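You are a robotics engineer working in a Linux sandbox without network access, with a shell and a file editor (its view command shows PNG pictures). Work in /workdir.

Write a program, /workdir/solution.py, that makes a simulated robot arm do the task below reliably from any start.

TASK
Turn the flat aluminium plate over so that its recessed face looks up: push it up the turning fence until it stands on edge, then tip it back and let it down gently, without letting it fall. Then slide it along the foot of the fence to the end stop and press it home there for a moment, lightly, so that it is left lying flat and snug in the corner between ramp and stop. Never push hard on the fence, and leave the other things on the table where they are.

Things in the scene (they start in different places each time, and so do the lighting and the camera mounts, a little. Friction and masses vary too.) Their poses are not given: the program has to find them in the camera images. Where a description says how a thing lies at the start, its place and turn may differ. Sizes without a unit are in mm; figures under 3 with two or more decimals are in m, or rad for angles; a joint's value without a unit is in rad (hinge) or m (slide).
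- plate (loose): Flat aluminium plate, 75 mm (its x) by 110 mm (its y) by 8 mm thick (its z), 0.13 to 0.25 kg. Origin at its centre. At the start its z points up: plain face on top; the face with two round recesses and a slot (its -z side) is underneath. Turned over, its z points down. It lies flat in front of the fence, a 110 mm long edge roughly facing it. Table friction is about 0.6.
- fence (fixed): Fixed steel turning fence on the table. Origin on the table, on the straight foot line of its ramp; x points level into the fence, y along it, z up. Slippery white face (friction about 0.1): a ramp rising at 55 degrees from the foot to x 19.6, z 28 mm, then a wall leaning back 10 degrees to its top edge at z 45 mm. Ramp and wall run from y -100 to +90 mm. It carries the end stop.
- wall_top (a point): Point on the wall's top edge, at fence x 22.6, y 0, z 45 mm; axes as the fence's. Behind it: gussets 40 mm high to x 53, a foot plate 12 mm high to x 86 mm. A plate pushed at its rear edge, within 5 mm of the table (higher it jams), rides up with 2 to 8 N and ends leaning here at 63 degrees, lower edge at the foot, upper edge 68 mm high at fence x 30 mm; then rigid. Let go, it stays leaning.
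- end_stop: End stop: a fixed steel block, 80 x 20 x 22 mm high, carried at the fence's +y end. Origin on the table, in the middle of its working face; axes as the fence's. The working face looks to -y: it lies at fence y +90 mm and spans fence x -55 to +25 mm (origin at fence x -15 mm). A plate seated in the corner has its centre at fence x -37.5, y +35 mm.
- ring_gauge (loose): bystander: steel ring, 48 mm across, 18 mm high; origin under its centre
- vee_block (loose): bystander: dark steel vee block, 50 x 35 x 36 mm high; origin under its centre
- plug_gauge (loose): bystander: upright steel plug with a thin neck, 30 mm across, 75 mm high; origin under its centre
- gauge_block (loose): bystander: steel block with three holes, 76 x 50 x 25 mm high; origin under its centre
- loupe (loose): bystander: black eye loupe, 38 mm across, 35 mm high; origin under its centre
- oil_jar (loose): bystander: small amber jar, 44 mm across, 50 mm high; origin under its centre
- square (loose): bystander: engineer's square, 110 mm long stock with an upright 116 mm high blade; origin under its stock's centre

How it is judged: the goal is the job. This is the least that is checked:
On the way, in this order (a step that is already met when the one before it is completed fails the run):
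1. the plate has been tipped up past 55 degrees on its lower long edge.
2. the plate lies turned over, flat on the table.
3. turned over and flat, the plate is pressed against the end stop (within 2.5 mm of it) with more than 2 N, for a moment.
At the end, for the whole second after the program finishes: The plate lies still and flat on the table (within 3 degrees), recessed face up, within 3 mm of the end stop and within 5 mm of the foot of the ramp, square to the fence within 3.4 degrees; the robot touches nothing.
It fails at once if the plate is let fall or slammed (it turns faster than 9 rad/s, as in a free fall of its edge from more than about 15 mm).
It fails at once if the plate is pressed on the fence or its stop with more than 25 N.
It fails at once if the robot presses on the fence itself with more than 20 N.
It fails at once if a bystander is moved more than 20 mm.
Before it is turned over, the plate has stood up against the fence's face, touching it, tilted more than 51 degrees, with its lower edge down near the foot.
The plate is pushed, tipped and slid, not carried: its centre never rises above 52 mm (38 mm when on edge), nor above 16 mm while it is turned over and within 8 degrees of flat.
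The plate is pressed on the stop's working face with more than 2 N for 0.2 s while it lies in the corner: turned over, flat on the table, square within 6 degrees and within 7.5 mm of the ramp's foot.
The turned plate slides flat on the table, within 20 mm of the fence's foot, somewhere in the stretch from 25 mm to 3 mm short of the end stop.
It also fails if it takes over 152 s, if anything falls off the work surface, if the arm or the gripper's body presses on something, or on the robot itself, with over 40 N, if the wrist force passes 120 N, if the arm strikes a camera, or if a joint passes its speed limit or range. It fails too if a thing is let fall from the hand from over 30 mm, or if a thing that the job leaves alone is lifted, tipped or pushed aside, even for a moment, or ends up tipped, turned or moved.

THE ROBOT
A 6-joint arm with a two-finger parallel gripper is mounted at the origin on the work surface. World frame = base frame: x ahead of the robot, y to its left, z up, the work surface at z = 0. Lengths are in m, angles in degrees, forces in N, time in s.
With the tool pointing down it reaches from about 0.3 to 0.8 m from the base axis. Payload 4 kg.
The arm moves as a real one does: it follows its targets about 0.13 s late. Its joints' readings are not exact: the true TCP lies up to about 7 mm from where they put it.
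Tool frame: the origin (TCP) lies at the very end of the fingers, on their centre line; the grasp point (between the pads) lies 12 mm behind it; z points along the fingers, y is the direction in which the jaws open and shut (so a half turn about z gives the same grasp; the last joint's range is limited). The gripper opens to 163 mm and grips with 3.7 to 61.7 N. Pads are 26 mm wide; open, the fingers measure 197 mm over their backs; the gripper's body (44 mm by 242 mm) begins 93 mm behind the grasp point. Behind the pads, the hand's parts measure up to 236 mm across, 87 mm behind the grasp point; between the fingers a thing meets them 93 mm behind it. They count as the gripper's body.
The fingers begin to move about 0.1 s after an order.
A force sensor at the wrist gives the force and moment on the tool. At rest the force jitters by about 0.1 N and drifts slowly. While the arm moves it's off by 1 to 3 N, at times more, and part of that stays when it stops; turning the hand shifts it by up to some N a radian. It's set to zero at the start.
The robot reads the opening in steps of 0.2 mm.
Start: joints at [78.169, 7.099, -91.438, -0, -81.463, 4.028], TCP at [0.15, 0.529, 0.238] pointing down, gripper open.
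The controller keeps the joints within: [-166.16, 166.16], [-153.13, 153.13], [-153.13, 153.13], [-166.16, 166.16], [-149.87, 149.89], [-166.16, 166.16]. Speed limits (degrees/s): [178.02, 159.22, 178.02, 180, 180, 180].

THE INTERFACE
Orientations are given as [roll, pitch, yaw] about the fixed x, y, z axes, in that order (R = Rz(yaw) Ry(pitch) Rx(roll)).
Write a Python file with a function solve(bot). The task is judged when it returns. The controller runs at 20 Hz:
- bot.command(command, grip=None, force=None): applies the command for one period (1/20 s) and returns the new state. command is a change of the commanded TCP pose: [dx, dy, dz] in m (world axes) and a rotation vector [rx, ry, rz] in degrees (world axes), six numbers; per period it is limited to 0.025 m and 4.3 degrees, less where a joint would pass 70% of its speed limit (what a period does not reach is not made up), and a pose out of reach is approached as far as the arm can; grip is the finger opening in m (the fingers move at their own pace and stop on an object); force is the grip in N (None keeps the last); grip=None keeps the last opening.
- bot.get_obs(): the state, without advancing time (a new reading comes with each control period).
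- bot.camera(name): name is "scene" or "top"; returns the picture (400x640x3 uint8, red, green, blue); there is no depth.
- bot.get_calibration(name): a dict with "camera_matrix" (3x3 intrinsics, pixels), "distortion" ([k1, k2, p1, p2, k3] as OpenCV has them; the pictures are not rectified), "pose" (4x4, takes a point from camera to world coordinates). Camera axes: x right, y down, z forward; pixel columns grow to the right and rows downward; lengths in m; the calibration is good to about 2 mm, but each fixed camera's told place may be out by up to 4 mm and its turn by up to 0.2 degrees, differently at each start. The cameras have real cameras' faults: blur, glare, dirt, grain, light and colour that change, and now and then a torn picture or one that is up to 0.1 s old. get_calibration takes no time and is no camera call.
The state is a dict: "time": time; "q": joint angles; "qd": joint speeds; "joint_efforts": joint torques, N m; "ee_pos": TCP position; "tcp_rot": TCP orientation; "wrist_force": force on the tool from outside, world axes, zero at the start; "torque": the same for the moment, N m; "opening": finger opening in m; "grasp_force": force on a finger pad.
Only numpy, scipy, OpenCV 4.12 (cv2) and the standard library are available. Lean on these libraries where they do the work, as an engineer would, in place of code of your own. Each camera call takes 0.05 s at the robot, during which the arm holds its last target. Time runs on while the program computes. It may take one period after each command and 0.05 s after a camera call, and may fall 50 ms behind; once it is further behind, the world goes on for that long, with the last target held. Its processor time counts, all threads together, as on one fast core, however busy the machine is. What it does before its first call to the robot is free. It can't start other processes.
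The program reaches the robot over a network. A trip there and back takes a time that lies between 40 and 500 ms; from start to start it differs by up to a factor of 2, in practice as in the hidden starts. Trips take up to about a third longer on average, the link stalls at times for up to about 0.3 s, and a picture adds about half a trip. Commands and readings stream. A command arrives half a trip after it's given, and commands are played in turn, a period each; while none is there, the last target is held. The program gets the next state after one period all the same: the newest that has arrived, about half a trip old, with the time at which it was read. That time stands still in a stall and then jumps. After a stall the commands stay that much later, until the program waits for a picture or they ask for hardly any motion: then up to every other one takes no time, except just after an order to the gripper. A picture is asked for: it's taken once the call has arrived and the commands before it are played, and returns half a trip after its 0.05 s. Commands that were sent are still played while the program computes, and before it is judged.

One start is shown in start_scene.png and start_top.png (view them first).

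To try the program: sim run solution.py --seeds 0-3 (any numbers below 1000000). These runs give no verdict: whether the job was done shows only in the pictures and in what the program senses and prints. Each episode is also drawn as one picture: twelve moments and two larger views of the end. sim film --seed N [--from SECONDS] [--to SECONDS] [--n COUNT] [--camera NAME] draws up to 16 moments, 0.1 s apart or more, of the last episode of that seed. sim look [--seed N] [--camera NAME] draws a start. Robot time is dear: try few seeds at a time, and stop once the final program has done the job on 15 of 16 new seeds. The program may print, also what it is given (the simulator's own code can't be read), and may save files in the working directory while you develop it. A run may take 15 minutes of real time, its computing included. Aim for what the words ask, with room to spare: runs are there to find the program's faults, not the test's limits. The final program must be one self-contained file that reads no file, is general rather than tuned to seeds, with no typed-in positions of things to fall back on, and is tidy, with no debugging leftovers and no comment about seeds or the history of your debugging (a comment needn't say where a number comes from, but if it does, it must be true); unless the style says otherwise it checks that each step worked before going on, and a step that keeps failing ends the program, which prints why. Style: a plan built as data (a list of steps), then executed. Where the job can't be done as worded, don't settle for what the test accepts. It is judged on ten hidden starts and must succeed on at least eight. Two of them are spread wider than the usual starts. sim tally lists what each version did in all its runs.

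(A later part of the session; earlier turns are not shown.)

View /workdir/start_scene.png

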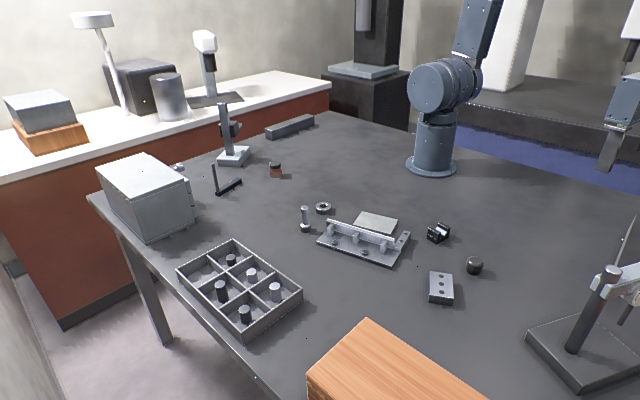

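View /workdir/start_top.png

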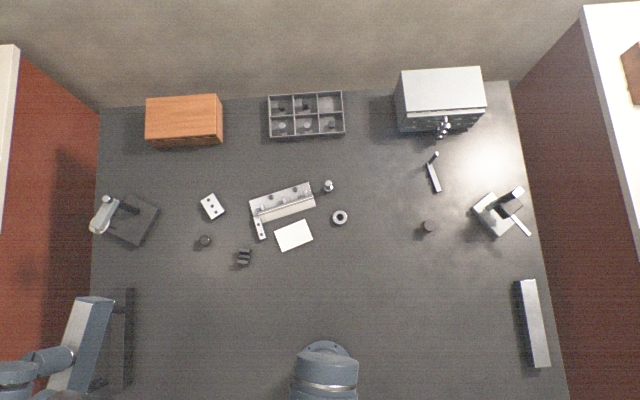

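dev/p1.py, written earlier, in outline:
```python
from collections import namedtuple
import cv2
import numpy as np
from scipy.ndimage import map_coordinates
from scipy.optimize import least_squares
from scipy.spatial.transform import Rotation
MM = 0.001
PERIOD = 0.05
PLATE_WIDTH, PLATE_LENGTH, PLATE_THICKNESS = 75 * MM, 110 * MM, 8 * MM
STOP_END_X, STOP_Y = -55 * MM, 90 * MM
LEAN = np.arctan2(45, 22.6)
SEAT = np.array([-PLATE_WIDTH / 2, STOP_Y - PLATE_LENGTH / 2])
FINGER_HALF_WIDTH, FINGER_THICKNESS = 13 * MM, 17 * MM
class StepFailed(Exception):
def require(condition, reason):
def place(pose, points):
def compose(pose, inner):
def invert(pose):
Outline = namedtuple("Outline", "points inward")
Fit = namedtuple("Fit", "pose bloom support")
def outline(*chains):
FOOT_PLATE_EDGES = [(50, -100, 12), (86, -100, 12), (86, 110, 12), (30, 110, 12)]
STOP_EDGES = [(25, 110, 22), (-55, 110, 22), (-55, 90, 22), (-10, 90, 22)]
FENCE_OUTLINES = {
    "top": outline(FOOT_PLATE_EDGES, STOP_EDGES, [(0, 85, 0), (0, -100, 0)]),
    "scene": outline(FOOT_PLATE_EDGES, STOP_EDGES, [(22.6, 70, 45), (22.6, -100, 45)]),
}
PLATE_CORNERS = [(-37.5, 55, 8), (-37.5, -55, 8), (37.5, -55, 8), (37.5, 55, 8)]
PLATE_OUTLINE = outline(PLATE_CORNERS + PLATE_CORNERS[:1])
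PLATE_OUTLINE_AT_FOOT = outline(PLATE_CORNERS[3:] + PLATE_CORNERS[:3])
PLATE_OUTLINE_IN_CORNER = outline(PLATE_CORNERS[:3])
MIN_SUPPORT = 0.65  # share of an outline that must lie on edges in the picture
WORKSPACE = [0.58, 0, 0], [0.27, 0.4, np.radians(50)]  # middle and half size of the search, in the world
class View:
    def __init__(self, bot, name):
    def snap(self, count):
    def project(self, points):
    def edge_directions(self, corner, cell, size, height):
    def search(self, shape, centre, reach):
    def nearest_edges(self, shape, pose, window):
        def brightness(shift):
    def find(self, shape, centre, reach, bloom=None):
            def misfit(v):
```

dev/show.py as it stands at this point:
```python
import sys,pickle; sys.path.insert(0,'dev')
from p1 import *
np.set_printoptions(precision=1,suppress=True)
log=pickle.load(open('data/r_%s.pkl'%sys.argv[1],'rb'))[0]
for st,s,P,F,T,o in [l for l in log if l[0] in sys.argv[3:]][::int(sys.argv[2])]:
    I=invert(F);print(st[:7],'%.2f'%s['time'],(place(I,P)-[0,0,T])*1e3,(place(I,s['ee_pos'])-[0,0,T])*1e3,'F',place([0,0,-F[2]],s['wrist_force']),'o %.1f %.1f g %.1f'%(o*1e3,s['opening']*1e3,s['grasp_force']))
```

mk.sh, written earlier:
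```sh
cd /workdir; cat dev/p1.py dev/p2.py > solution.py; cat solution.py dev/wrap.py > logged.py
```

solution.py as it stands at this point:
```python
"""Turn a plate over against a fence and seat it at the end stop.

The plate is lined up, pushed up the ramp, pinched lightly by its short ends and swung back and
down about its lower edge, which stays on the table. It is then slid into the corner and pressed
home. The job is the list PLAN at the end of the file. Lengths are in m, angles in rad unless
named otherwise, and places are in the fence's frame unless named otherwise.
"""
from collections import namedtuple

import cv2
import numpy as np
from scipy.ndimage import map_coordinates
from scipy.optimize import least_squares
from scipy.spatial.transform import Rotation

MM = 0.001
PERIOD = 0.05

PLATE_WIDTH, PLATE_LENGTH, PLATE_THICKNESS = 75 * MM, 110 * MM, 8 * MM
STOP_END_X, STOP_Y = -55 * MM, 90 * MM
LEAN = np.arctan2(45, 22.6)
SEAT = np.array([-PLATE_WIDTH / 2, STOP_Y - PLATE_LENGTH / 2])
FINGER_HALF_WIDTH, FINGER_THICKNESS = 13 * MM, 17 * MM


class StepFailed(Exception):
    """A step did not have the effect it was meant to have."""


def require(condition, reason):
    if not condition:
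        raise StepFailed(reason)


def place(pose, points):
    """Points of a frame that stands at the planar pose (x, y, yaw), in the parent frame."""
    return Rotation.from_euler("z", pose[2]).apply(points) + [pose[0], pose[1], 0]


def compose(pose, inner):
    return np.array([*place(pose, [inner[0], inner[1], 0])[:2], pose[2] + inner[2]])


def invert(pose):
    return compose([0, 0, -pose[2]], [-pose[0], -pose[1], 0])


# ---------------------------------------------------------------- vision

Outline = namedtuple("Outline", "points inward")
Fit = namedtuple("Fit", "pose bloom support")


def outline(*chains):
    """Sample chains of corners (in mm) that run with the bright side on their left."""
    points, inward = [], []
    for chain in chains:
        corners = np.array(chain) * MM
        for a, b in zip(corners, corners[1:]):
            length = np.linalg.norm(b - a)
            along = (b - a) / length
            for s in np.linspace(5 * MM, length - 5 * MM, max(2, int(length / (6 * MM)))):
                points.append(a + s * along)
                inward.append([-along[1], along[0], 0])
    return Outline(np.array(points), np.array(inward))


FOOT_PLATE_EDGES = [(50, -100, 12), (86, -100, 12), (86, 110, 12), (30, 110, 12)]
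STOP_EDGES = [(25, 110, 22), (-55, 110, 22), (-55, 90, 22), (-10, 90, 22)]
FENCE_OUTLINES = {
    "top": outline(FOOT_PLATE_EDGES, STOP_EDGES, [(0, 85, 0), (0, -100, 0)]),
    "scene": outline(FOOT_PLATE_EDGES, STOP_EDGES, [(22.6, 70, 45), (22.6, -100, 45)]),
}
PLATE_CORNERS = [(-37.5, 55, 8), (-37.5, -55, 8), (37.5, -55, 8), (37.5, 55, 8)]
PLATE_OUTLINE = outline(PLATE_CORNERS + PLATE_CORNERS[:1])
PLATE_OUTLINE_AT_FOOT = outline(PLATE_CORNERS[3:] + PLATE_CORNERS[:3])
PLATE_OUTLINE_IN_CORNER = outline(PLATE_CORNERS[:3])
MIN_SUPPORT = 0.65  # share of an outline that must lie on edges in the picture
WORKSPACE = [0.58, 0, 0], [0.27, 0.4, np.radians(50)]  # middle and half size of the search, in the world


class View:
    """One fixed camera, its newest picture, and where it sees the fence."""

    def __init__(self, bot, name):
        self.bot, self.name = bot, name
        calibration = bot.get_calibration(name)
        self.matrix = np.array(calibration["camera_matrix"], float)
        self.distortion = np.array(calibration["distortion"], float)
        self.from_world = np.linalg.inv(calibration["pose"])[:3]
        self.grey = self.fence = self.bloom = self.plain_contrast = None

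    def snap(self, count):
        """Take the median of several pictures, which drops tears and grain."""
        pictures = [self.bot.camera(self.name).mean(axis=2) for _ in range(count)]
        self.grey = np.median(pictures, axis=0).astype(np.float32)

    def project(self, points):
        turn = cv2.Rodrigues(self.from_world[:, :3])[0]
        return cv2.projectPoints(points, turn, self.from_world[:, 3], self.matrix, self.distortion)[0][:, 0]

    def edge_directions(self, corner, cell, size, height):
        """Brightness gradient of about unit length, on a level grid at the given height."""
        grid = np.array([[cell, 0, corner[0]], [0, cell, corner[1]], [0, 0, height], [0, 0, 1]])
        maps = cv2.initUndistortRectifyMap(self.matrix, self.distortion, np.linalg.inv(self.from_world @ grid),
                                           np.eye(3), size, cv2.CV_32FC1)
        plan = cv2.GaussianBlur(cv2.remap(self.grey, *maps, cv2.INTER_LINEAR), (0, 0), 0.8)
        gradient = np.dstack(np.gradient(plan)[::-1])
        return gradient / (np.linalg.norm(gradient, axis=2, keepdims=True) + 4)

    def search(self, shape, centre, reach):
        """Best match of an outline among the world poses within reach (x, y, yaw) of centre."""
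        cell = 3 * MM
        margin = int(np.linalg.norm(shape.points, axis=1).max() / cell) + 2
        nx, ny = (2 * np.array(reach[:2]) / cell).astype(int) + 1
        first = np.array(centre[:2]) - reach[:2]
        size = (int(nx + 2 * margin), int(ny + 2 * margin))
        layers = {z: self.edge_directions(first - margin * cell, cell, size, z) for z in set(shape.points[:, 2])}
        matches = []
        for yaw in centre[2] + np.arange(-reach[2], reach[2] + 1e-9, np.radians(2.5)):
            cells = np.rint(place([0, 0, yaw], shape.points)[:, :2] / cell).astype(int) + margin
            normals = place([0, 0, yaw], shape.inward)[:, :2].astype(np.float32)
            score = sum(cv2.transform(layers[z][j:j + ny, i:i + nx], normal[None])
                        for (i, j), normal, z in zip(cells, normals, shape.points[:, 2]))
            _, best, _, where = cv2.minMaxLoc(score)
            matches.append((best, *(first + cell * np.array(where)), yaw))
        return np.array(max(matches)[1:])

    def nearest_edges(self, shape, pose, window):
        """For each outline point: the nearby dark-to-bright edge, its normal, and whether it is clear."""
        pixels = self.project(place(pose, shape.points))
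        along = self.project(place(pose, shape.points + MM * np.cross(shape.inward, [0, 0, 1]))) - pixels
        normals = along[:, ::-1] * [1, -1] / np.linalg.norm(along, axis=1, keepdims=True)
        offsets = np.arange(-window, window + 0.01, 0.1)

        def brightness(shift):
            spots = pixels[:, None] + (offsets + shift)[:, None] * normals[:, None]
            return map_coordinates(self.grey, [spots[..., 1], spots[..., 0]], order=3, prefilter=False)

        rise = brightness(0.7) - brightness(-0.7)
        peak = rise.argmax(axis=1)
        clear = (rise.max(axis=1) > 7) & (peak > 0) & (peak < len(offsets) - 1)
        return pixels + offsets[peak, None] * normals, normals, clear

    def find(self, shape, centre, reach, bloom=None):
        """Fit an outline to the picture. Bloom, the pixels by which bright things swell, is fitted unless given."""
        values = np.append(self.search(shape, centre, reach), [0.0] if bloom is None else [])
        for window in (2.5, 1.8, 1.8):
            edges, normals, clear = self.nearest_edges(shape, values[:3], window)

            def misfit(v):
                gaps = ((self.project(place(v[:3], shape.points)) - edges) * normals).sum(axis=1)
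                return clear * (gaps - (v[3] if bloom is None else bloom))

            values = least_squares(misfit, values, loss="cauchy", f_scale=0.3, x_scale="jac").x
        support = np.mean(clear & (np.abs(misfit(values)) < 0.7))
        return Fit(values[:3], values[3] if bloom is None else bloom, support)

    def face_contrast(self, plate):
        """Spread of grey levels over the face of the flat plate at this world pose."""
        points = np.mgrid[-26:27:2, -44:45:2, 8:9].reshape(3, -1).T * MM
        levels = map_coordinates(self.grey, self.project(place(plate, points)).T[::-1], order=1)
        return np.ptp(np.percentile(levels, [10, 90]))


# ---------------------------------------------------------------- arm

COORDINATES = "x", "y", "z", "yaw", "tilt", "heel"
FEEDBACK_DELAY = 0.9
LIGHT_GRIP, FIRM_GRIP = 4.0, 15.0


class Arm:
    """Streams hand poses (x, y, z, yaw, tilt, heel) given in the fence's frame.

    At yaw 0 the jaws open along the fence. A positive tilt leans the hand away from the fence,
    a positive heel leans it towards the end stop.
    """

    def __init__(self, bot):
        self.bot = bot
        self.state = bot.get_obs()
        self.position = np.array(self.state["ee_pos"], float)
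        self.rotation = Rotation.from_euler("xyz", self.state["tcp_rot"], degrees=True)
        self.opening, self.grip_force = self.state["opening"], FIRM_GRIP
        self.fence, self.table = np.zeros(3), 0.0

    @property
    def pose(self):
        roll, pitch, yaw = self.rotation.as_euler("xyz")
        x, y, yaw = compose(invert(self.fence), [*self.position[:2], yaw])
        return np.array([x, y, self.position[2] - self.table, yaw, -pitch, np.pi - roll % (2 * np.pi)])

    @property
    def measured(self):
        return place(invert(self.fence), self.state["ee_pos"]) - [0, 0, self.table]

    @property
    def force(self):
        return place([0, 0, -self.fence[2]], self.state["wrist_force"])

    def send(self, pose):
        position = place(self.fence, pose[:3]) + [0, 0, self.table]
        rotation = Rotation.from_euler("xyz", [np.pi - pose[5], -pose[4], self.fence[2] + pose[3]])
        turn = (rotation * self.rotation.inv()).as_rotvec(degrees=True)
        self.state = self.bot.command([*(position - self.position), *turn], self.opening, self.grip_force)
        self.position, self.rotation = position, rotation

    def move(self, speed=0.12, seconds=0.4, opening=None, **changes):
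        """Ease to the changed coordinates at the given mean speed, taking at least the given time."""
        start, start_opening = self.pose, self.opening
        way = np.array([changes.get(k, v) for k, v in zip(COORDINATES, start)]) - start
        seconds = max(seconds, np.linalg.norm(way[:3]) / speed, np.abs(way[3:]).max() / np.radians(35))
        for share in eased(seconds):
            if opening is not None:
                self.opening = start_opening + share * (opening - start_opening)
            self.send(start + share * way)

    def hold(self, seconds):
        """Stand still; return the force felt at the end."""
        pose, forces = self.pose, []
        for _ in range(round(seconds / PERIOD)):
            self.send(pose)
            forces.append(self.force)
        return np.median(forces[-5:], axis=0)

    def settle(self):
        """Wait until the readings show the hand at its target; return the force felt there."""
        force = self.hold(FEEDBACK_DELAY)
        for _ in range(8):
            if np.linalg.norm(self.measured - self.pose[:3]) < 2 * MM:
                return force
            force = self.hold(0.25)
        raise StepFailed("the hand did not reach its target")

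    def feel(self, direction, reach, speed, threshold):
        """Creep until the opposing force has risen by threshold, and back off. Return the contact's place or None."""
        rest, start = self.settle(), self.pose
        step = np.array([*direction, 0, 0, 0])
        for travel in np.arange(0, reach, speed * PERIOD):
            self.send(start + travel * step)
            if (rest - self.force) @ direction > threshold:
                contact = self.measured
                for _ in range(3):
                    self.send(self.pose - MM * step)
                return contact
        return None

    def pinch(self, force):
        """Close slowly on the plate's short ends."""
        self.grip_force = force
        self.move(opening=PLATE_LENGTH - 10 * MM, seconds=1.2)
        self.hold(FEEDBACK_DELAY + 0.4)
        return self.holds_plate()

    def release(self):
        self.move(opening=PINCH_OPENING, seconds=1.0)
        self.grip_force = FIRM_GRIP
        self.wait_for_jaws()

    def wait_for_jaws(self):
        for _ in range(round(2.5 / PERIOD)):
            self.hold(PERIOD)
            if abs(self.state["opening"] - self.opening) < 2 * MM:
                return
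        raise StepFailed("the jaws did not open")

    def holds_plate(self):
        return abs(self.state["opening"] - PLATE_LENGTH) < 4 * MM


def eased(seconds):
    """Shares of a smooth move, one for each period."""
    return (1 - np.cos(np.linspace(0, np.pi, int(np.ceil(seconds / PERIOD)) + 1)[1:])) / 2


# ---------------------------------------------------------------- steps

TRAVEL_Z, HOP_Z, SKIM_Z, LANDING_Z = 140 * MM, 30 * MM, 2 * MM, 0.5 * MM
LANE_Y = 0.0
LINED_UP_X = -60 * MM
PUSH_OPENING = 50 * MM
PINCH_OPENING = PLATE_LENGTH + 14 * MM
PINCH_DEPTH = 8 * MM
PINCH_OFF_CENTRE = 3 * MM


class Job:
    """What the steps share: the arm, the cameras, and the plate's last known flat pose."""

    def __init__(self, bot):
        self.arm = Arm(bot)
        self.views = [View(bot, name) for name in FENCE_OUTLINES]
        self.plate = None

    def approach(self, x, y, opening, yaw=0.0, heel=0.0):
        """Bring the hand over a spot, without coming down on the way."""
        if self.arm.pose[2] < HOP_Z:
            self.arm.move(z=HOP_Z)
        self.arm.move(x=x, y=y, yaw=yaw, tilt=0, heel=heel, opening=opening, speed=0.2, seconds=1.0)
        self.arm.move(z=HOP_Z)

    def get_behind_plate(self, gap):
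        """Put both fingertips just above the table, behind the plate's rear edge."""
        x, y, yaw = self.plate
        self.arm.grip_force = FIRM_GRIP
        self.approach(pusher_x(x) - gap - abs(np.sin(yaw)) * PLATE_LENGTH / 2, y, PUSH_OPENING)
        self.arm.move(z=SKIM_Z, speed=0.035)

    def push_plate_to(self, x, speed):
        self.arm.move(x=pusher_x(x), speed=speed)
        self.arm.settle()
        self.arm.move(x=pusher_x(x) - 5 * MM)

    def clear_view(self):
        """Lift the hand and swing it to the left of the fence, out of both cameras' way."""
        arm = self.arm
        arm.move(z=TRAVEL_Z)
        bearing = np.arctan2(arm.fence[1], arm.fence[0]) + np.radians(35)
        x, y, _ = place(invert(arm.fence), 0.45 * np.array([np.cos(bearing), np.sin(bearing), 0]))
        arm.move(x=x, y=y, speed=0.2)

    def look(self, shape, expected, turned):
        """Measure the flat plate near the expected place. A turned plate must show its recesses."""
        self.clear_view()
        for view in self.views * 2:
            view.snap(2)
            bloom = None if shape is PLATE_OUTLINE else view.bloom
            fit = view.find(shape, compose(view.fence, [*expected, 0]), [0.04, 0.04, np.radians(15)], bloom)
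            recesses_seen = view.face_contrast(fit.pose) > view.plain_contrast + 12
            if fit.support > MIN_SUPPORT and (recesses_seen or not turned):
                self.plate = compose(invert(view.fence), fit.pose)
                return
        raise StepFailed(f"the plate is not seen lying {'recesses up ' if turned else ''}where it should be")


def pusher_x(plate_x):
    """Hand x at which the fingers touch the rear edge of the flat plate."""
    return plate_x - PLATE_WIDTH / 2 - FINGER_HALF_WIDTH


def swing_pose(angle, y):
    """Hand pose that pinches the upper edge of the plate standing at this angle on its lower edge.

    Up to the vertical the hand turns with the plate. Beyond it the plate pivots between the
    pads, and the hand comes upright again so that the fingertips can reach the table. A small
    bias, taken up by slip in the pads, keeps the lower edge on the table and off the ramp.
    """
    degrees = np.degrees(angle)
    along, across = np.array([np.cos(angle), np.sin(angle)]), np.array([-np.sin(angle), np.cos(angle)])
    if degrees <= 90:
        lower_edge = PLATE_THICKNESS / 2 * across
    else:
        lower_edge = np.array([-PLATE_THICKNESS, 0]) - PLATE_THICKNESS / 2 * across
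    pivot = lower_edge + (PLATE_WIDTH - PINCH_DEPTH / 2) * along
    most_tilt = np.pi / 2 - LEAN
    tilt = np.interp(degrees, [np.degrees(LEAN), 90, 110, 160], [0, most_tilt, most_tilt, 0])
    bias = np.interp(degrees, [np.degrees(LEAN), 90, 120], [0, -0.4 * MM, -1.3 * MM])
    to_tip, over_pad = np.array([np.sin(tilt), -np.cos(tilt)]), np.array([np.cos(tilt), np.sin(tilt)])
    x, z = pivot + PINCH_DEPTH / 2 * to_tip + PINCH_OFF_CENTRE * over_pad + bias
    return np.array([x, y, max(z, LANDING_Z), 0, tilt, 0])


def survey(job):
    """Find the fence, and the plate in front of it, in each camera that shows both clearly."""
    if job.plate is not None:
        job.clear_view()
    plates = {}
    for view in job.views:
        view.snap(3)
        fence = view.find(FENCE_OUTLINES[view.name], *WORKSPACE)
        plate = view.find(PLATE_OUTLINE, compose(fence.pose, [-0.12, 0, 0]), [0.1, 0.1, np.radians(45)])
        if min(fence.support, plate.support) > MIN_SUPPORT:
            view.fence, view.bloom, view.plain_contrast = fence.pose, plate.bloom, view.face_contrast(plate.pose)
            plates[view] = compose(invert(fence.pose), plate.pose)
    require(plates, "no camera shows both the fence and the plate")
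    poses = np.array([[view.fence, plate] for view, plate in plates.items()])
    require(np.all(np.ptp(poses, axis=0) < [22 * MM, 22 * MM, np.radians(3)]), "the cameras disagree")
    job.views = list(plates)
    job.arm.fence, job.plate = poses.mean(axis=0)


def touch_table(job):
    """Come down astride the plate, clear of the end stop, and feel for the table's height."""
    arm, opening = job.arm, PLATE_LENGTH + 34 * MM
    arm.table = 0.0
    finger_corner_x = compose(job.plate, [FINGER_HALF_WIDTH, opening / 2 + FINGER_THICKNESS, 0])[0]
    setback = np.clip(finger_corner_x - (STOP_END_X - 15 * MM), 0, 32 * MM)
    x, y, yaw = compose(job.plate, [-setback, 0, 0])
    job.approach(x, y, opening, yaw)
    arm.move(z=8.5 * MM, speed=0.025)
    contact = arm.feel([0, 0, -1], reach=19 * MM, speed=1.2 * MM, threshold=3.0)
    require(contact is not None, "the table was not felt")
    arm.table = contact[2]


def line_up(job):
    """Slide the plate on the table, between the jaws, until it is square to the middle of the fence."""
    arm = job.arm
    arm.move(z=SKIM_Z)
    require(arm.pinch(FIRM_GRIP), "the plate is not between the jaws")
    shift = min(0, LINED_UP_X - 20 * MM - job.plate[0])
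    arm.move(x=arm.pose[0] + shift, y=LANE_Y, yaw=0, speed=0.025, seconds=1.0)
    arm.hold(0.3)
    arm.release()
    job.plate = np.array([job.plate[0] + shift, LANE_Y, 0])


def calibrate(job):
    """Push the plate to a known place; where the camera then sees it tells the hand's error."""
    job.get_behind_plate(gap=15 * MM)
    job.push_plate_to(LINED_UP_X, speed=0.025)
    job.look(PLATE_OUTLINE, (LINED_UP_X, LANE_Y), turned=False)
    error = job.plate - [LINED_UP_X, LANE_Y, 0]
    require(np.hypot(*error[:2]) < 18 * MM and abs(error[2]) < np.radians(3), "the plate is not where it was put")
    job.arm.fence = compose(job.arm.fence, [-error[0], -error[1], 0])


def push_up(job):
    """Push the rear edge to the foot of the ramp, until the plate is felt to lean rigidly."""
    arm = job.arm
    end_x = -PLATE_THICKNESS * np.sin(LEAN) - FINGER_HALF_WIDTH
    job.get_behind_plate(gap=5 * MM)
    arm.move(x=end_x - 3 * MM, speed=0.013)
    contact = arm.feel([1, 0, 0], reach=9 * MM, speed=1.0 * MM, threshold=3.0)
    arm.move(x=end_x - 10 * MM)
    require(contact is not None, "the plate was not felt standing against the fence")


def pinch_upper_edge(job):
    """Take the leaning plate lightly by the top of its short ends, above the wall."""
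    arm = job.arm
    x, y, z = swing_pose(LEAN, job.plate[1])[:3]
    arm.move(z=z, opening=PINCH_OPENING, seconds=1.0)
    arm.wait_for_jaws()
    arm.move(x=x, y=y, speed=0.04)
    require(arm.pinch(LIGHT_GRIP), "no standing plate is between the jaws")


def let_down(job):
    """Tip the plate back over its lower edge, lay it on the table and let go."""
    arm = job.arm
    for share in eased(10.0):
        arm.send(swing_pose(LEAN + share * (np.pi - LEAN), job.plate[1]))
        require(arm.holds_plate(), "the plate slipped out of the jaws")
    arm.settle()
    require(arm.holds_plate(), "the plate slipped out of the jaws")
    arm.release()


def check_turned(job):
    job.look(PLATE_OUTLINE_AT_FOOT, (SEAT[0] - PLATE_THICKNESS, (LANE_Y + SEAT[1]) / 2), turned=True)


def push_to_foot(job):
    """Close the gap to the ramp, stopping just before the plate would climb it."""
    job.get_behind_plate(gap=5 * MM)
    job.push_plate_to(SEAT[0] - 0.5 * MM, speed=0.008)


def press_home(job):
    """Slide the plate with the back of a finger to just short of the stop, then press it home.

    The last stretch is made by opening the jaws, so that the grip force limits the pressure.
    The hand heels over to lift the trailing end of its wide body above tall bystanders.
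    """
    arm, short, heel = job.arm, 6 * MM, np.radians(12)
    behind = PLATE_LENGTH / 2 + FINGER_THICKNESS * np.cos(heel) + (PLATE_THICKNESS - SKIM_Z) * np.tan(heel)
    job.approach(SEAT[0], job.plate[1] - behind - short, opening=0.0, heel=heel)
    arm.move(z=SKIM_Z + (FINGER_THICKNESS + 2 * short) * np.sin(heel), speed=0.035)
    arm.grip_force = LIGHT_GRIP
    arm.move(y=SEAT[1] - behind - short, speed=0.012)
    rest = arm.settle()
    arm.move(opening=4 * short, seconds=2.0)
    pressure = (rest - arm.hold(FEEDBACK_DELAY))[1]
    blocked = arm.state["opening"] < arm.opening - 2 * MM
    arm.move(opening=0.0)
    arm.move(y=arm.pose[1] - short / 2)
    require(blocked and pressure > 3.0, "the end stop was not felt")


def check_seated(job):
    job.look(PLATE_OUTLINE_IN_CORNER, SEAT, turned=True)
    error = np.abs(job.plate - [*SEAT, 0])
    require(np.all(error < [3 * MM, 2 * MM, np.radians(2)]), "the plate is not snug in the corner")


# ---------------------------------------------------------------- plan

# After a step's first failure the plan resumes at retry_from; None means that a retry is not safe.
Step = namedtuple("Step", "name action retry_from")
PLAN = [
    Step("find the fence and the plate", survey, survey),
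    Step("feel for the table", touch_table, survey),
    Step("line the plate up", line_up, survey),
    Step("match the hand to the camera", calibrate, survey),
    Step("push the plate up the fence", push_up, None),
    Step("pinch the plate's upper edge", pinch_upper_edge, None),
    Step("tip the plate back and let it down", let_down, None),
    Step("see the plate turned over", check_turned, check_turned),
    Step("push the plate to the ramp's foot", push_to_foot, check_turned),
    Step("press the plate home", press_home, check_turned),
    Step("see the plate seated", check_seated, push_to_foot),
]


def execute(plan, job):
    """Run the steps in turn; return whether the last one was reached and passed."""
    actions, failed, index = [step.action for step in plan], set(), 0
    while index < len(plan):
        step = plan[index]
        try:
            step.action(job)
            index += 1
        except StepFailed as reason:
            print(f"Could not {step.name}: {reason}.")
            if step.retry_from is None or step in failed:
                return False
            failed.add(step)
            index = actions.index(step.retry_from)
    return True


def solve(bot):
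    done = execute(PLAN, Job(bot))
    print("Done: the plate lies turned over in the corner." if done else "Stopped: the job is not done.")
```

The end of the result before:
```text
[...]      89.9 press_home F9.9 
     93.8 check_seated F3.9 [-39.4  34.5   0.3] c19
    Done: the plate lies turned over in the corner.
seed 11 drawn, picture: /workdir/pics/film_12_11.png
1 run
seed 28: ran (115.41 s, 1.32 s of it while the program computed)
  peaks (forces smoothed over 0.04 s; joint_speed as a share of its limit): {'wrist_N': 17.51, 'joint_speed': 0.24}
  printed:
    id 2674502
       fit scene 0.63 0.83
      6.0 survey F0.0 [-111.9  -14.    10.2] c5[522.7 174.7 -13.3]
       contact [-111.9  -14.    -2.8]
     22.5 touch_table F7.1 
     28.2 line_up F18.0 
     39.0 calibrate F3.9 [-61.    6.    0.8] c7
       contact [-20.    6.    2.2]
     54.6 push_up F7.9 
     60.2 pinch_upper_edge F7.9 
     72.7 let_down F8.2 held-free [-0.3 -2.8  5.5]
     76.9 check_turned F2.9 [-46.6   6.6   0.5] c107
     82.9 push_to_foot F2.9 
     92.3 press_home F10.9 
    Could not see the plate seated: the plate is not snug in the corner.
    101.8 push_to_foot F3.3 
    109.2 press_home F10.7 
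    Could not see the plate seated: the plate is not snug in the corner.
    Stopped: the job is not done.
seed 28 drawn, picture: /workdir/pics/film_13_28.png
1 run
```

```bash
cd /workdir; cat > dev/end.py <<'E'
import sys,pickle; sys.path.insert(0,'dev')
from p1 import *
np.set_printoptions(precision=1,suppress=True)
out=[]
for i in sys.argv[1:]:
    log,pics,cal,F=pickle.load(open('data/r_%s.pkl'%i,'rb'))
    class B:
        def get_calibration(s,n): return cal[n]
        def camera(s,n): return p
    for k,(st,n,p) in enumerate([q for q in pics if q[0]=='check_seated']):
        v=View(B(),n);v.snap(1);f=v.find(PLATE_OUTLINE_IN_CORNER,compose(F[n],[*SEAT,0]),[.04,.04,.26],0.15)
        print(i,n,compose(invert(F[n]),f.pose)*[1e3,1e3,57.3],f.support)
        if k%2:
            P=np.mgrid[60:-110:-.5,130:-60:-.5,8:9].reshape(3,-1).T*MM
            g=cv2.cvtColor(map_coordinates(v.grey,v.project(place(F[n],P)).T[::-1],order=1).reshape(340,380).astype(np.uint8),8)
            cv2.rectangle(g,(80,120),(300,270),(0,0,255));out.append(g)
while len(out)%4:out.append(out[0]*0)
cv2.imwrite('a.png',np.vstack([np.hstack(out[i:i+4]) for i in range(0,len(out),4)]))
E
python3 dev/end.py 2470664 2674502 2427420; python3 dev/show.py 2674502 4 press_home check_seated | head -60
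```

View /workdir/a.png

```text
2470664 top [-38.8  29.4   0.5] 1.0
2470664 top [-38.8  29.5   0.6] 1.0
2470664 top [-38.2  33.9   0.5] 1.0
2470664 top [-38.3  33.9   0.5] 1.0
2674502 top [-38.9  30.6   0.5] 1.0
2674502 top [-38.8  30.6   0.6] 1.0
2674502 top [-38.5  32.5   0.3] 1.0
2674502 top [-38.5  32.4   0.3] 1.0
2427420 top [-40.6  33.1   0.2] 1.0
2427420 top [-40.5  33.3   0.2] 1.0
press_h 82.97 [-93.5   6.6   2. ] [-88.5   6.6   2.3] F [-1.3 -0.2 -0.5] o 50.0 50.0 g 0.6
press_h 83.15 [-93.5   6.6  16. ] [-88.5   6.6   2.3] F [-1.3 -0.3 -0.5] o 50.0 50.0 g 0.6
press_h 83.33 [-93.5   6.6  30. ] [-88.5   6.6   2.3] F [-1.3 -0.1 -0.6] o 49.7 50.0 g 0.5
press_h 83.53 [-88.2  -0.9  30. ] [-91.1   5.9   2.6] F [-0.  -0.3  0.1] o 42.7 50.0 g 0.0
press_h 83.78 [-74.2 -20.6  30. ] [-94.6   5.   10.4] F [-0.5  0.1 -0.4] o 28.9 50.0 g 0.0
press_h 83.92 [-56.8 -45.   30. ] [-94.4   5.6  25.3] F [ 0.3 -0.   0. ] o 13.7 50.0 g 0.0
press_h 84.17 [-42.8 -64.8  30. ] [-91.5   4.2  31.7] F [-0.8  0.2  0.4] o 2.7 47.2 g 0.0
press_h 84.34 [-37.5 -72.3  30. ] [-81.  -11.2  30.4] F [0.6 0.5 0.1] o 0.0 38.6 g 0.0
press_h 84.58 [-37.5 -72.3  30. ] [-60.6 -39.6  30. ] F [ 0.2 -0.6 -1.7] o 0.0 21.2 g 0.0
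press_h 84.72 [-37.5 -72.3  30. ] [-49.3 -55.5  29.9] F [ 0.4 -0.1  1. ] o 0.0 11.0 g 0.0
press_h 84.89 [-37.5 -72.3  25.3] [-40.1 -68.6  29.8] F [-0.1 -1.4 -0.8] o 0.0 2.4 g 0.0
press_h 85.15 [-37.5 -72.3  15.1] [-37.8 -72.2  30.2] F [-0.4 -0.4 -0.1] o 0.0 0.5 g 0.0
press_h 85.38 [-37.5 -72.3   8.3] [-37.7 -72.3  30.2] F [-0.3 -0.3 -0.1] o 0.0 0.5 g 0.0
press_h 85.53 [-37.5 -72.    8. ] [-37.7 -72.3  30.1] F [-0.3 -0.3  0.5] o 0.0 0.5 g 0.0
press_h 85.73 [-37.5 -70.8   8. ] [-36.2 -71.2  23.5] F [-0.4  0.5 -0.2] o 0.0 0.5 g 0.0
press_h 85.97 [-37.5 -68.8   8. ] [-37.1 -71.9  11.3] F [ 0.1  0.1 -0.2] o 0.0 0.5 g 0.0
press_h 86.13 [-37.5 -66.    8. ] [-37.6 -72.4   8.3] F [-0.8 -0.2  0.5] o 0.0 0.5 g 0.0
press_h 86.37 [-37.5 -62.7   8. ] [-37.4 -72.3   8.3] F [-0.4 -0.3  0.6] o 0.0 0.5 g 0.0
press_h 86.51 [-37.5 -59.    8. ] [-37.7 -72.4   7.8] F [-0.1 -0.6  0.1] o 0.0 0.5 g 0.0
press_h 86.72 [-37.5 -55.3   8. ] [-37.3 -69.3   7.6] F [-0.  -0.3  0.1] o 0.0 0.5 g 0.0
press_h 86.94 [-37.5 -51.8   8. ] [-36.8 -65.    8.3] F [ 0.4 -0.2 -0.2] o 0.0 0.5 g 0.0
press_h 87.14 [-37.5 -48.7   8. ] [-37.3 -61.7   8.3] F [-0.5 -1.8  0.7] o 0.0 0.5 g 0.9
press_h 87.38 [-37.5 -46.3   8. ] [-37.4 -56.9   8.3] F [-0.5 -2.   0.1] o 0.0 0.5 g 0.7
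press_h 87.55 [-37.5 -44.7   8. ] [-37.5 -53.7   8.3] F [-0.2 -1.7 -0.5] o 0.0 0.5 g 0.6
press_h 87.74 [-37.5 -43.9   8. ] [-37.5 -50.4   8.3] F [-0.3 -1.2 -0.1] o 0.0 0.5 g 0.6
press_h 87.93 [-37.5 -43.9   8. ] [-37.5 -47.7   8.3] F [ 0.2 -1.3 -0.1] o 0.0 0.5 g 0.5
press_h 88.14 [-37.5 -43.9   8. ] [-37.5 -45.5   8.3] F [ 0.2 -1.5 -0.7] o 0.0 0.5 g 0.5
press_h 88.33 [-37.5 -43.9   8. ] [-37.5 -44.3   8.3] F [-0.  -1.4 -0.7] o 0.0 0.5 g 0.5
press_h 88.56 [-37.5 -43.9   8. ] [-37.5 -43.9   8.3] F [ 0.  -1.4 -0.6] o 0.0 0.5 g 0.5
press_h 88.78 [-37.5 -43.9   8. ] [-37.5 -43.9   8.3] F [ 0.1 -1.4 -0.5] o 0.1 0.5 g 0.5
press_h 88.97 [-37.5 -43.9   8. ] [-37.5 -43.9   8.3] F [-0.1 -1.3 -0.5] o 1.3 0.5 g 0.5
press_h 89.13 [-37.5 -43.9   8. ] [-37.5 -43.9   8.3] F [-0.  -1.5 -0.5] o 3.5 0.5 g 0.5
press_h 89.35 [-37.5 -43.9   8. ] [-37.5 -43.9   8.3] F [ 0.1 -1.4 -0.4] o 6.6 0.5 g 0.5
press_h 89.47 [-37.5 -43.9   8. ] [-37.5 -43.9   8.3] F [ 0.1 -1.3 -0.5] o 10.1 0.5 g 0.5
press_h 89.70 [-37.5 -43.9   8. ] [-37.6 -43.9   8.4] F [ 0.1 -2.3  1. ] o 13.9 1.8 g 1.1
press_h 89.96 [-37.5 -43.9   8. ] [-37.6 -44.    8.6] F [ 0.5 -4.5  4.4] o 17.4 5.1 g 2.6
press_h 90.16 [-37.5 -43.9   8. ] [-37.7 -44.2   8.8] F [ 0.3 -6.7  8.1] o 20.5 7.6 g 4.1
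press_h 90.27 [-37.5 -43.9   8. ] [-37.7 -44.2   8.8] F [ 0.3 -6.7  8.3] o 22.7 7.6 g 4.1
press_h 90.56 [-37.5 -43.9   8. ] [-37.7 -44.2   8.8] F [ 0.4 -6.8  8.5] o 23.9 7.6 g 4.1
press_h 90.73 [-37.5 -43.9   8. ] [-37.7 -44.2   8.8] F [ 0.3 -6.8  8.4] o 24.0 7.6 g 4.1
press_h 90.95 [-37.5 -43.9   8. ] [-37.7 -44.2   8.8] F [ 0.3 -6.7  8.3] o 24.0 7.6 g 4.1
press_h 91.15 [-37.5 -43.9   8. ] [-37.7 -44.2   8.8] F [ 0.2 -6.6  8.2] o 24.0 7.6 g 4.1
press_h 91.35 [-37.5 -43.9   8. ] [-37.7 -44.2   8.8] F [ 0.3 -6.7  8.3] o 24.0 7.6 g 4.1
press_h 91.54 [-37.5 -43.9   8. ] [-37.7 -44.2   8.8] F [ 0.2 -6.6  8.3] o 24.0 7.6 g 4.1
press_h 91.70 [-37.5 -43.9   8. ] [-37.7 -44.2   8.8] F [ 0.3 -6.8  8.4] o 12.0 7.6 g 4.1
press_h 91.97 [-37.5 -43.9   8. ] [-37.7 -44.2   8.8] F [ 0.3 -6.8  8.2] o 0.0 7.6 g 4.1
press_h 92.12 [-37.5 -44.8   8. ] [-37.7 -44.2   8.8] F [ 0.1 -6.7  8.3] o 0.0 7.6 g 4.1
press_h 92.35 [-37.5 -46.8   8. ] [-37.7 -44.2   8.8] F [ 0.3 -6.8  8.3] o 0.0 7.6 g 4.1
check_s 92.57 [-37.5 -46.9  14. ] [-37.7 -44.1   8.7] F [-0.1 -0.1 -0. ] o 0.0 6.2 g 0.0
check_s 92.66 [-37.5 -46.9  38.3] [-37.8 -44.    8.7] F [-0.1 -0.2 -0.1] o 0.0 1.8 g 0.0
check_s 92.94 [-37.5 -46.9  74. ] [-37.4 -43.5   8.6] F [-0.3 -0.1  0.4] o 0.0 0.5 g 0.0
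check_s 93.08 [-37.5 -46.9 109.7] [-38.  -44.6   8.1] F [-0.3 -0.  -0.4] o 0.0 0.5 g 0.0
check_s 93.38 [-37.5 -46.9 134. ] [-39.5 -48.5  24.9] F [ 0.1 -0.2  0.1] o 0.0 0.5 g 0.0
check_s 93.55 [-38.1 -46.5 140. ] [-38.2 -47.5  53.9] F [-1.   0.2 -0.2] o 0.0 0.5 g 0.0
check_s 93.77 [-53.2 -35.9 140. ] [-37.5 -47.1  94.3] F [0.4 0.9 1.1] o 0.0 0.5 g 0.0
check_s 93.95 [-86.  -13.1 140. ] [-37.2 -46.8 123.3] F [-0.3 -0.1  1.3] o 0.0 0.5 g 0.0
check_s 94.17 [-131.3   18.5  140. ] [-37.1 -46.6 139.4] F [-0.2 -0.   0.6] o 0.0 0.5 g 0.0
check_s 94.37 [-181.6   53.6  140. ] [-41.9 -42.7 141. ] F [ 0.7 -0.   0.1] o 0.0 0.5 g 0.0
check_s 94.57 [-228.8   86.5  140. ] [-68.6 -24.9 140.5] F [0.5 0.2 0.1] o 0.0 0.5 g 0.0
check_s 94.72 [-265.4  112.   140. ] [-99.3  -3.3 140.8] F [-0.7 -1.3  0.1] o 0.0 0.5 g 0.0
Exception ignored on flushing sys.stdout:
BrokenPipeError: [Errno 32] Broken pipe
```

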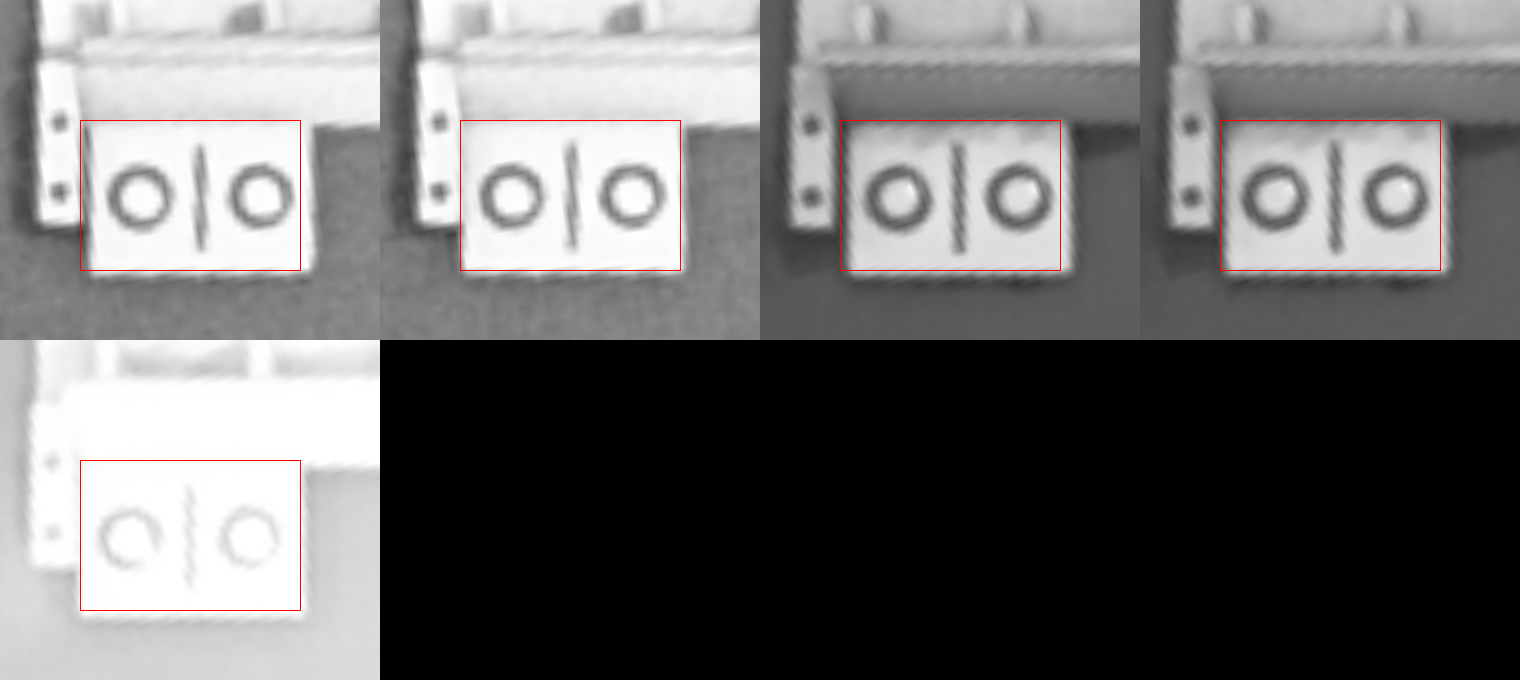

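```bash
cd /workdir; python3 - <<'E'
s=open('dev/p2.py').read()
def r(a,b):
    global s
    assert s.count(a)==1,a
    s=s.replace(a,b)
a=s.index('def press_home');b=s.index('def check_seated')
s=s[:a]+'''def press_home(job):
    """Slide the plate to the end stop with the back of a finger, and press it there for a moment.

    The jaws stand ajar at a light grip, so that the finger gives way and limits the pressure.
    The hand heels over to lift the trailing end of its wide body above tall bystanders.
    """
    arm, ajar, heel = job.arm, 12 * MM, np.radians(12)
    finger_back = ajar / 2 + FINGER_THICKNESS
    behind = PLATE_LENGTH / 2 + finger_back * np.cos(heel) + (PLATE_THICKNESS - SKIM_Z) * np.tan(heel)
    job.approach(SEAT[0], job.plate[1] - behind - 5 * MM, ajar, heel=heel)
    arm.move(z=1.5 * SKIM_Z + finger_back * np.sin(heel), speed=0.03)
    arm.grip_force = LIGHT_GRIP
    arm.move(y=SEAT[1] - behind - 2.5 * MM, speed=0.012)
    contact = arm.feel([0, 1, 0], reach=10 * MM, speed=1.5 * MM, threshold=4.0, dwell=0.3)
    arm.move(y=SEAT[1] - behind - 5 * MM)
    require(contact is not None, "the end stop was not felt")


'''+s[b:]
r('speed, threshold):','speed, threshold, dwell=0.0):')
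r('"""Creep until the opposing force has risen by threshold, and back off. Return the contact\'s place or None."""','"""Creep until the opposing force rises by threshold, dwell, back off. Return the contact\'s place or None."""')
r('''                for _ in range(3):
                    self.send(self.pose - MM * step)''','''                for retreat in [0] * round(dwell / PERIOD) + [MM] * 3:
                    self.send(self.pose - retreat * step)''')
r('view.plain_contrast + 12','view.plain_contrast + 8')
open('dev/p2.py','w').write(s)
E
sh dev/mk.sh; sim run logged.py --seeds 28;python3 dev/show.py 2674502 4 press_home check_seated | sed -n 22,65p
```

```text
seed 28: ran (99.48 s, 1.34 s of it while the program computed)
  peaks (forces smoothed over 0.04 s; joint_speed as a share of its limit): {'wrist_N': 17.51, 'joint_speed': 0.22}
  printed:
    id 2674502
       fit scene 0.63 0.83
      6.0 survey F0.0 [-111.9  -14.    10.2] c5[522.7 174.7 -13.3]
       contact [-111.9  -14.    -2.8]
     22.5 touch_table F7.1 
     28.2 line_up F18.0 
     39.0 calibrate F3.9 [-61.    6.    0.8] c7
       contact [-20.    6.    2.2]
     54.6 push_up F7.9 
     60.2 pinch_upper_edge F7.9 
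     72.7 let_down F8.2 held-free [-0.3 -2.8  5.5]
     76.9 check_turned F2.9 [-46.6   6.6   0.5] c107
     82.9 push_to_foot F2.9 
       contact [-37.7 -42.5   8. ]
     93.4 press_home F8.2 
     97.9 check_seated F8.3 [-39.3  34.8   0.3] c108
    Done: the plate lies turned over in the corner.
seed 28 drawn, picture: /workdir/pics/film_14_28.png
1 run
press_h 87.14 [-37.5 -55.4   7.8] [-37.1 -69.    8.1] F [-0.4 -1.5  0. ] o 12.0 11.9 g 0.6
press_h 87.38 [-37.5 -52.2   7.8] [-37.3 -64.3   8.1] F [-0.5 -1.7 -0.3] o 12.0 11.9 g 0.5
press_h 87.55 [-37.5 -49.6   7.8] [-37.4 -60.9   8.1] F [-0.2 -1.4 -0.8] o 12.0 11.9 g 0.5
press_h 87.74 [-37.5 -47.6   7.8] [-37.5 -57.4   8.1] F [-0.3 -1.1 -0.4] o 12.0 11.9 g 0.5
press_h 87.93 [-37.5 -46.5   7.8] [-37.5 -54.1   8.1] F [ 0.3 -1.3 -0.2] o 12.0 11.9 g 0.5
press_h 88.14 [-37.5 -46.3   7.8] [-37.5 -51.    8.1] F [ 0.3 -1.5 -0.7] o 12.0 11.9 g 0.5
press_h 88.33 [-37.5 -46.3   7.8] [-37.5 -48.8   8.1] F [ 0.  -1.4 -0.7] o 12.0 11.9 g 0.5
press_h 88.56 [-37.5 -46.3   7.8] [-37.5 -46.9   8.1] F [ 0.1 -1.2 -0.5] o 12.0 11.9 g 0.5
press_h 88.78 [-37.5 -46.3   7.8] [-37.5 -46.2   8.1] F [ 0.1 -1.5 -0.3] o 12.0 11.9 g 0.5
press_h 88.97 [-37.5 -46.3   7.8] [-37.5 -46.2   8.1] F [-0.1 -1.4 -0.3] o 12.0 11.9 g 0.5
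press_h 89.13 [-37.5 -46.1   7.8] [-37.5 -46.2   8.1] F [-0.1 -1.5 -0.3] o 12.0 11.9 g 0.5
press_h 89.35 [-37.5 -45.8   7.8] [-37.5 -46.2   8.1] F [ 0.  -1.4 -0.2] o 12.0 11.9 g 0.5
press_h 89.47 [-37.5 -45.5   7.8] [-37.5 -46.2   8.1] F [-0.  -1.3 -0.3] o 12.0 11.9 g 0.5
press_h 89.70 [-37.5 -45.2   7.8] [-37.5 -46.2   8.1] F [-0.  -1.4 -0.3] o 12.0 11.9 g 0.5
press_h 89.96 [-37.5 -44.9   7.8] [-37.4 -45.8   8.1] F [ 0.2 -1.6 -0.4] o 12.0 11.9 g 0.5
press_h 90.16 [-37.5 -44.6   7.8] [-37.5 -45.5   8.1] F [ 0.2 -1.7 -0.3] o 12.0 11.9 g 0.7
press_h 90.27 [-37.5 -44.3   7.8] [-37.5 -45.3   8.1] F [-0.1 -1.6  0.1] o 12.0 11.9 g 0.7
press_h 90.56 [-37.5 -44.    7.8] [-37.5 -44.9   8.1] F [ 0.  -1.9  0.4] o 12.0 11.9 g 0.7
press_h 90.73 [-37.5 -43.7   7.8] [-37.5 -44.6   8.1] F [ 0.1 -1.8  0.3] o 12.0 11.9 g 0.7
press_h 90.95 [-37.5 -43.4   7.8] [-37.5 -44.3   8.1] F [ 0.  -1.7  0.3] o 12.0 11.9 g 0.7
press_h 91.15 [-37.5 -43.1   7.8] [-37.5 -43.9   8.1] F [ 0.2 -1.5  0.2] o 12.0 11.9 g 0.7
press_h 91.35 [-37.5 -42.8   7.8] [-37.5 -43.7   8.1] F [ 0.2 -1.6  0.3] o 12.0 11.9 g 0.8
press_h 91.54 [-37.5 -42.5   7.8] [-37.5 -43.4   8.1] F [ 0.2 -1.5  0.3] o 12.0 11.9 g 0.7
press_h 91.70 [-37.5 -42.2   7.8] [-37.5 -43.2   8.1] F [ 0.1 -1.7  0.4] o 12.0 11.9 g 0.7
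press_h 91.97 [-37.5 -41.9   7.8] [-37.5 -42.8   8.1] F [ 0.1 -1.9  0.1] o 12.0 11.9 g 0.9
press_h 92.12 [-37.5 -41.6   7.8] [-37.6 -42.7   8.1] F [-0.1 -2.6  0.2] o 12.0 11.9 g 1.3
press_h 92.35 [-37.5 -41.3   7.8] [-37.6 -42.6   8.1] F [ 0.1 -4.2  1. ] o 12.0 11.9 g 2.1
press_h 92.57 [-37.5 -41.    7.8] [-37.8 -42.5   8. ] F [ 0.2 -6.   2. ] o 12.0 11.9 g 3.2
press_h 92.66 [-37.5 -41.    7.8] [-37.8 -42.4   8. ] F [-0.  -6.7  2. ] o 12.0 11.9 g 3.5
press_h 92.94 [-37.5 -43.    7.8] [-37.9 -42.3   8. ] F [-0.2 -7.8  2.5] o 12.0 11.8 g 4.0
press_h 93.08 [-37.5 -45.5   7.8] [-38.  -42.1   8. ] F [-0.1 -7.8  2.2] o 12.0 11.4 g 4.0
press_h 93.38 [-37.5 -48.6   7.8] [-38. -42.   8.] F [-0.1 -7.7  2.1] o 12.0 11.2 g 4.0
check_s 93.55 [-37.5 -48.8  13.3] [-38. -42.   8.] F [-0.1 -7.8  2.1] o 12.0 11.2 g 4.0
check_s 93.77 [-37.5 -48.8  35.8] [-38.1 -42.5   8.1] F [-0.6 -1.2  0.8] o 12.0 11.9 g 0.7
check_s 93.95 [-37.5 -48.8  69.4] [-38.  -45.6   8.1] F [-0.4  0.   0.5] o 12.0 11.9 g 0.0
check_s 94.17 [-37.5 -48.8 104.3] [-37.4 -47.5   9.5] F [-0.1  0.3 -0.1] o 12.0 11.9 g 0.0
check_s 94.37 [-37.5 -48.8 130.4] [-39.3 -50.7  24.2] F [-0.3  0.3 -0.8] o 12.0 11.9 g 0.0
check_s 94.57 [-37.5 -48.8 140. ] [-37.6 -49.2  56.4] F [0.2 0.6 0.1] o 12.0 11.9 g 0.0
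check_s 94.72 [-47.6 -41.6 140. ] [-37.2 -49.   84.9] F [-1.  -0.9 -0. ] o 12.0 11.9 g 0.0
check_s 94.97 [-76.4 -21.3 140. ] [-36.9 -48.7 122.9] F [-0.9 -0.2  0.8] o 12.0 11.9 g 0.0
check_s 95.13 [-119.2    8.8  140. ] [-36.9 -48.5 137.2] F [-0.2 -1.6 -0.3] o 12.0 11.9 g 0.0
check_s 95.28 [-169.    43.9  140. ] [-37.6 -48.8 139.9] F [-0.2  0.   0. ] o 12.0 11.9 g 0.0
check_s 95.57 [-217.8   78.3  140. ] [-60.4 -32.1 140.7] F [ 1.8 -0.7  0.6] o 12.0 11.9 g 0.0
check_s 95.77 [-257.6  106.4  140. ] [-97.5  -5.9 140.9] F [-0.  0. -0.] o 12.0 11.9 g 0.0
```

```bash
cd /workdir; python3 - <<'E'
s=open('dev/p2.py').read()
def r(a,b):
    global s
    assert s.count(a)==1,a
    s=s.replace(a,b)
r('SEAT[0] - 0.5 * MM, speed','SEAT[0], speed')
r('Close the gap to the ramp, stopping just before the plate would climb it.','Close the gap that the turn has left between the plate and the ramp.')
r('''    arm.settle()
    require(arm.holds_plate(), "the plate slipped out of the jaws")
    arm.release()
''','''    holding = arm.settle()
    require(arm.holds_plate(), "the plate slipped out of the jaws")
    arm.release()
    print(f"At release the hand pressed the plate on the table with {(holding - arm.hold(0.25))[2]:.1f} N.")
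''')
r('''    error = np.abs(job.plate - [*SEAT, 0])
    require(np.all(error < [3''','''    error = [*SEAT, 0] - job.plate
    print(f"The plate lies {error[0] / MM:.1f} mm from the ramp and {error[1] / MM:.1f} mm from the stop, "
          f"{abs(np.degrees(error[2])):.1f} degrees off square.")
    require(np.all(np.abs(error) < [3''')
open('dev/p2.py','w').write(s)
E
sh dev/mk.sh; (cat logged.py; echo 'del FENCE_OUTLINES["top"]') > scene_only.py; sim run scene_only.py --seeds 18
```

```text
seed 18: ran (97.32 s, 0.58 s of it while the program computed)
  peaks (forces smoothed over 0.04 s; joint_speed as a share of its limit): {'wrist_N': 10.52, 'joint_speed': 0.21}
  printed:
    id 2547906
      2.2 survey F0.0 [-69.7  -7.1   2.1] c14[634.5  82.1 -12.2]
       contact [-79.8  -7.4  -3.7]
     19.9 touch_table F6.2 
     25.5 line_up F10.8 
     34.7 calibrate F3.1 [-56.9   9.1   0.6] c23
       contact [-18.1   9.1   2.2]
     52.2 push_up F6.7 
     57.8 pinch_upper_edge F6.1 
    At release the hand pressed the plate on the table with -0.7 N.
     70.4 let_down F5.6 held-free [ 0.9 -0.5 -0.1]
     74.4 check_turned F2.5 [-46.2   9.6   0.5] c95
     80.7 push_to_foot F2.9 
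       contact [-37.8 -41.4   8. ]
     91.5 press_home F8.3 
    The plate lies 0.6 mm from the ramp and -0.7 mm from the stop, 0.0 degrees off square.
     95.7 check_seated F8.0 [-38.1  35.7  -0. ] c104
    Done: the plate lies turned over in the corner.
seed 18 drawn, picture: /workdir/pics/film_15_18.png
1 run
```

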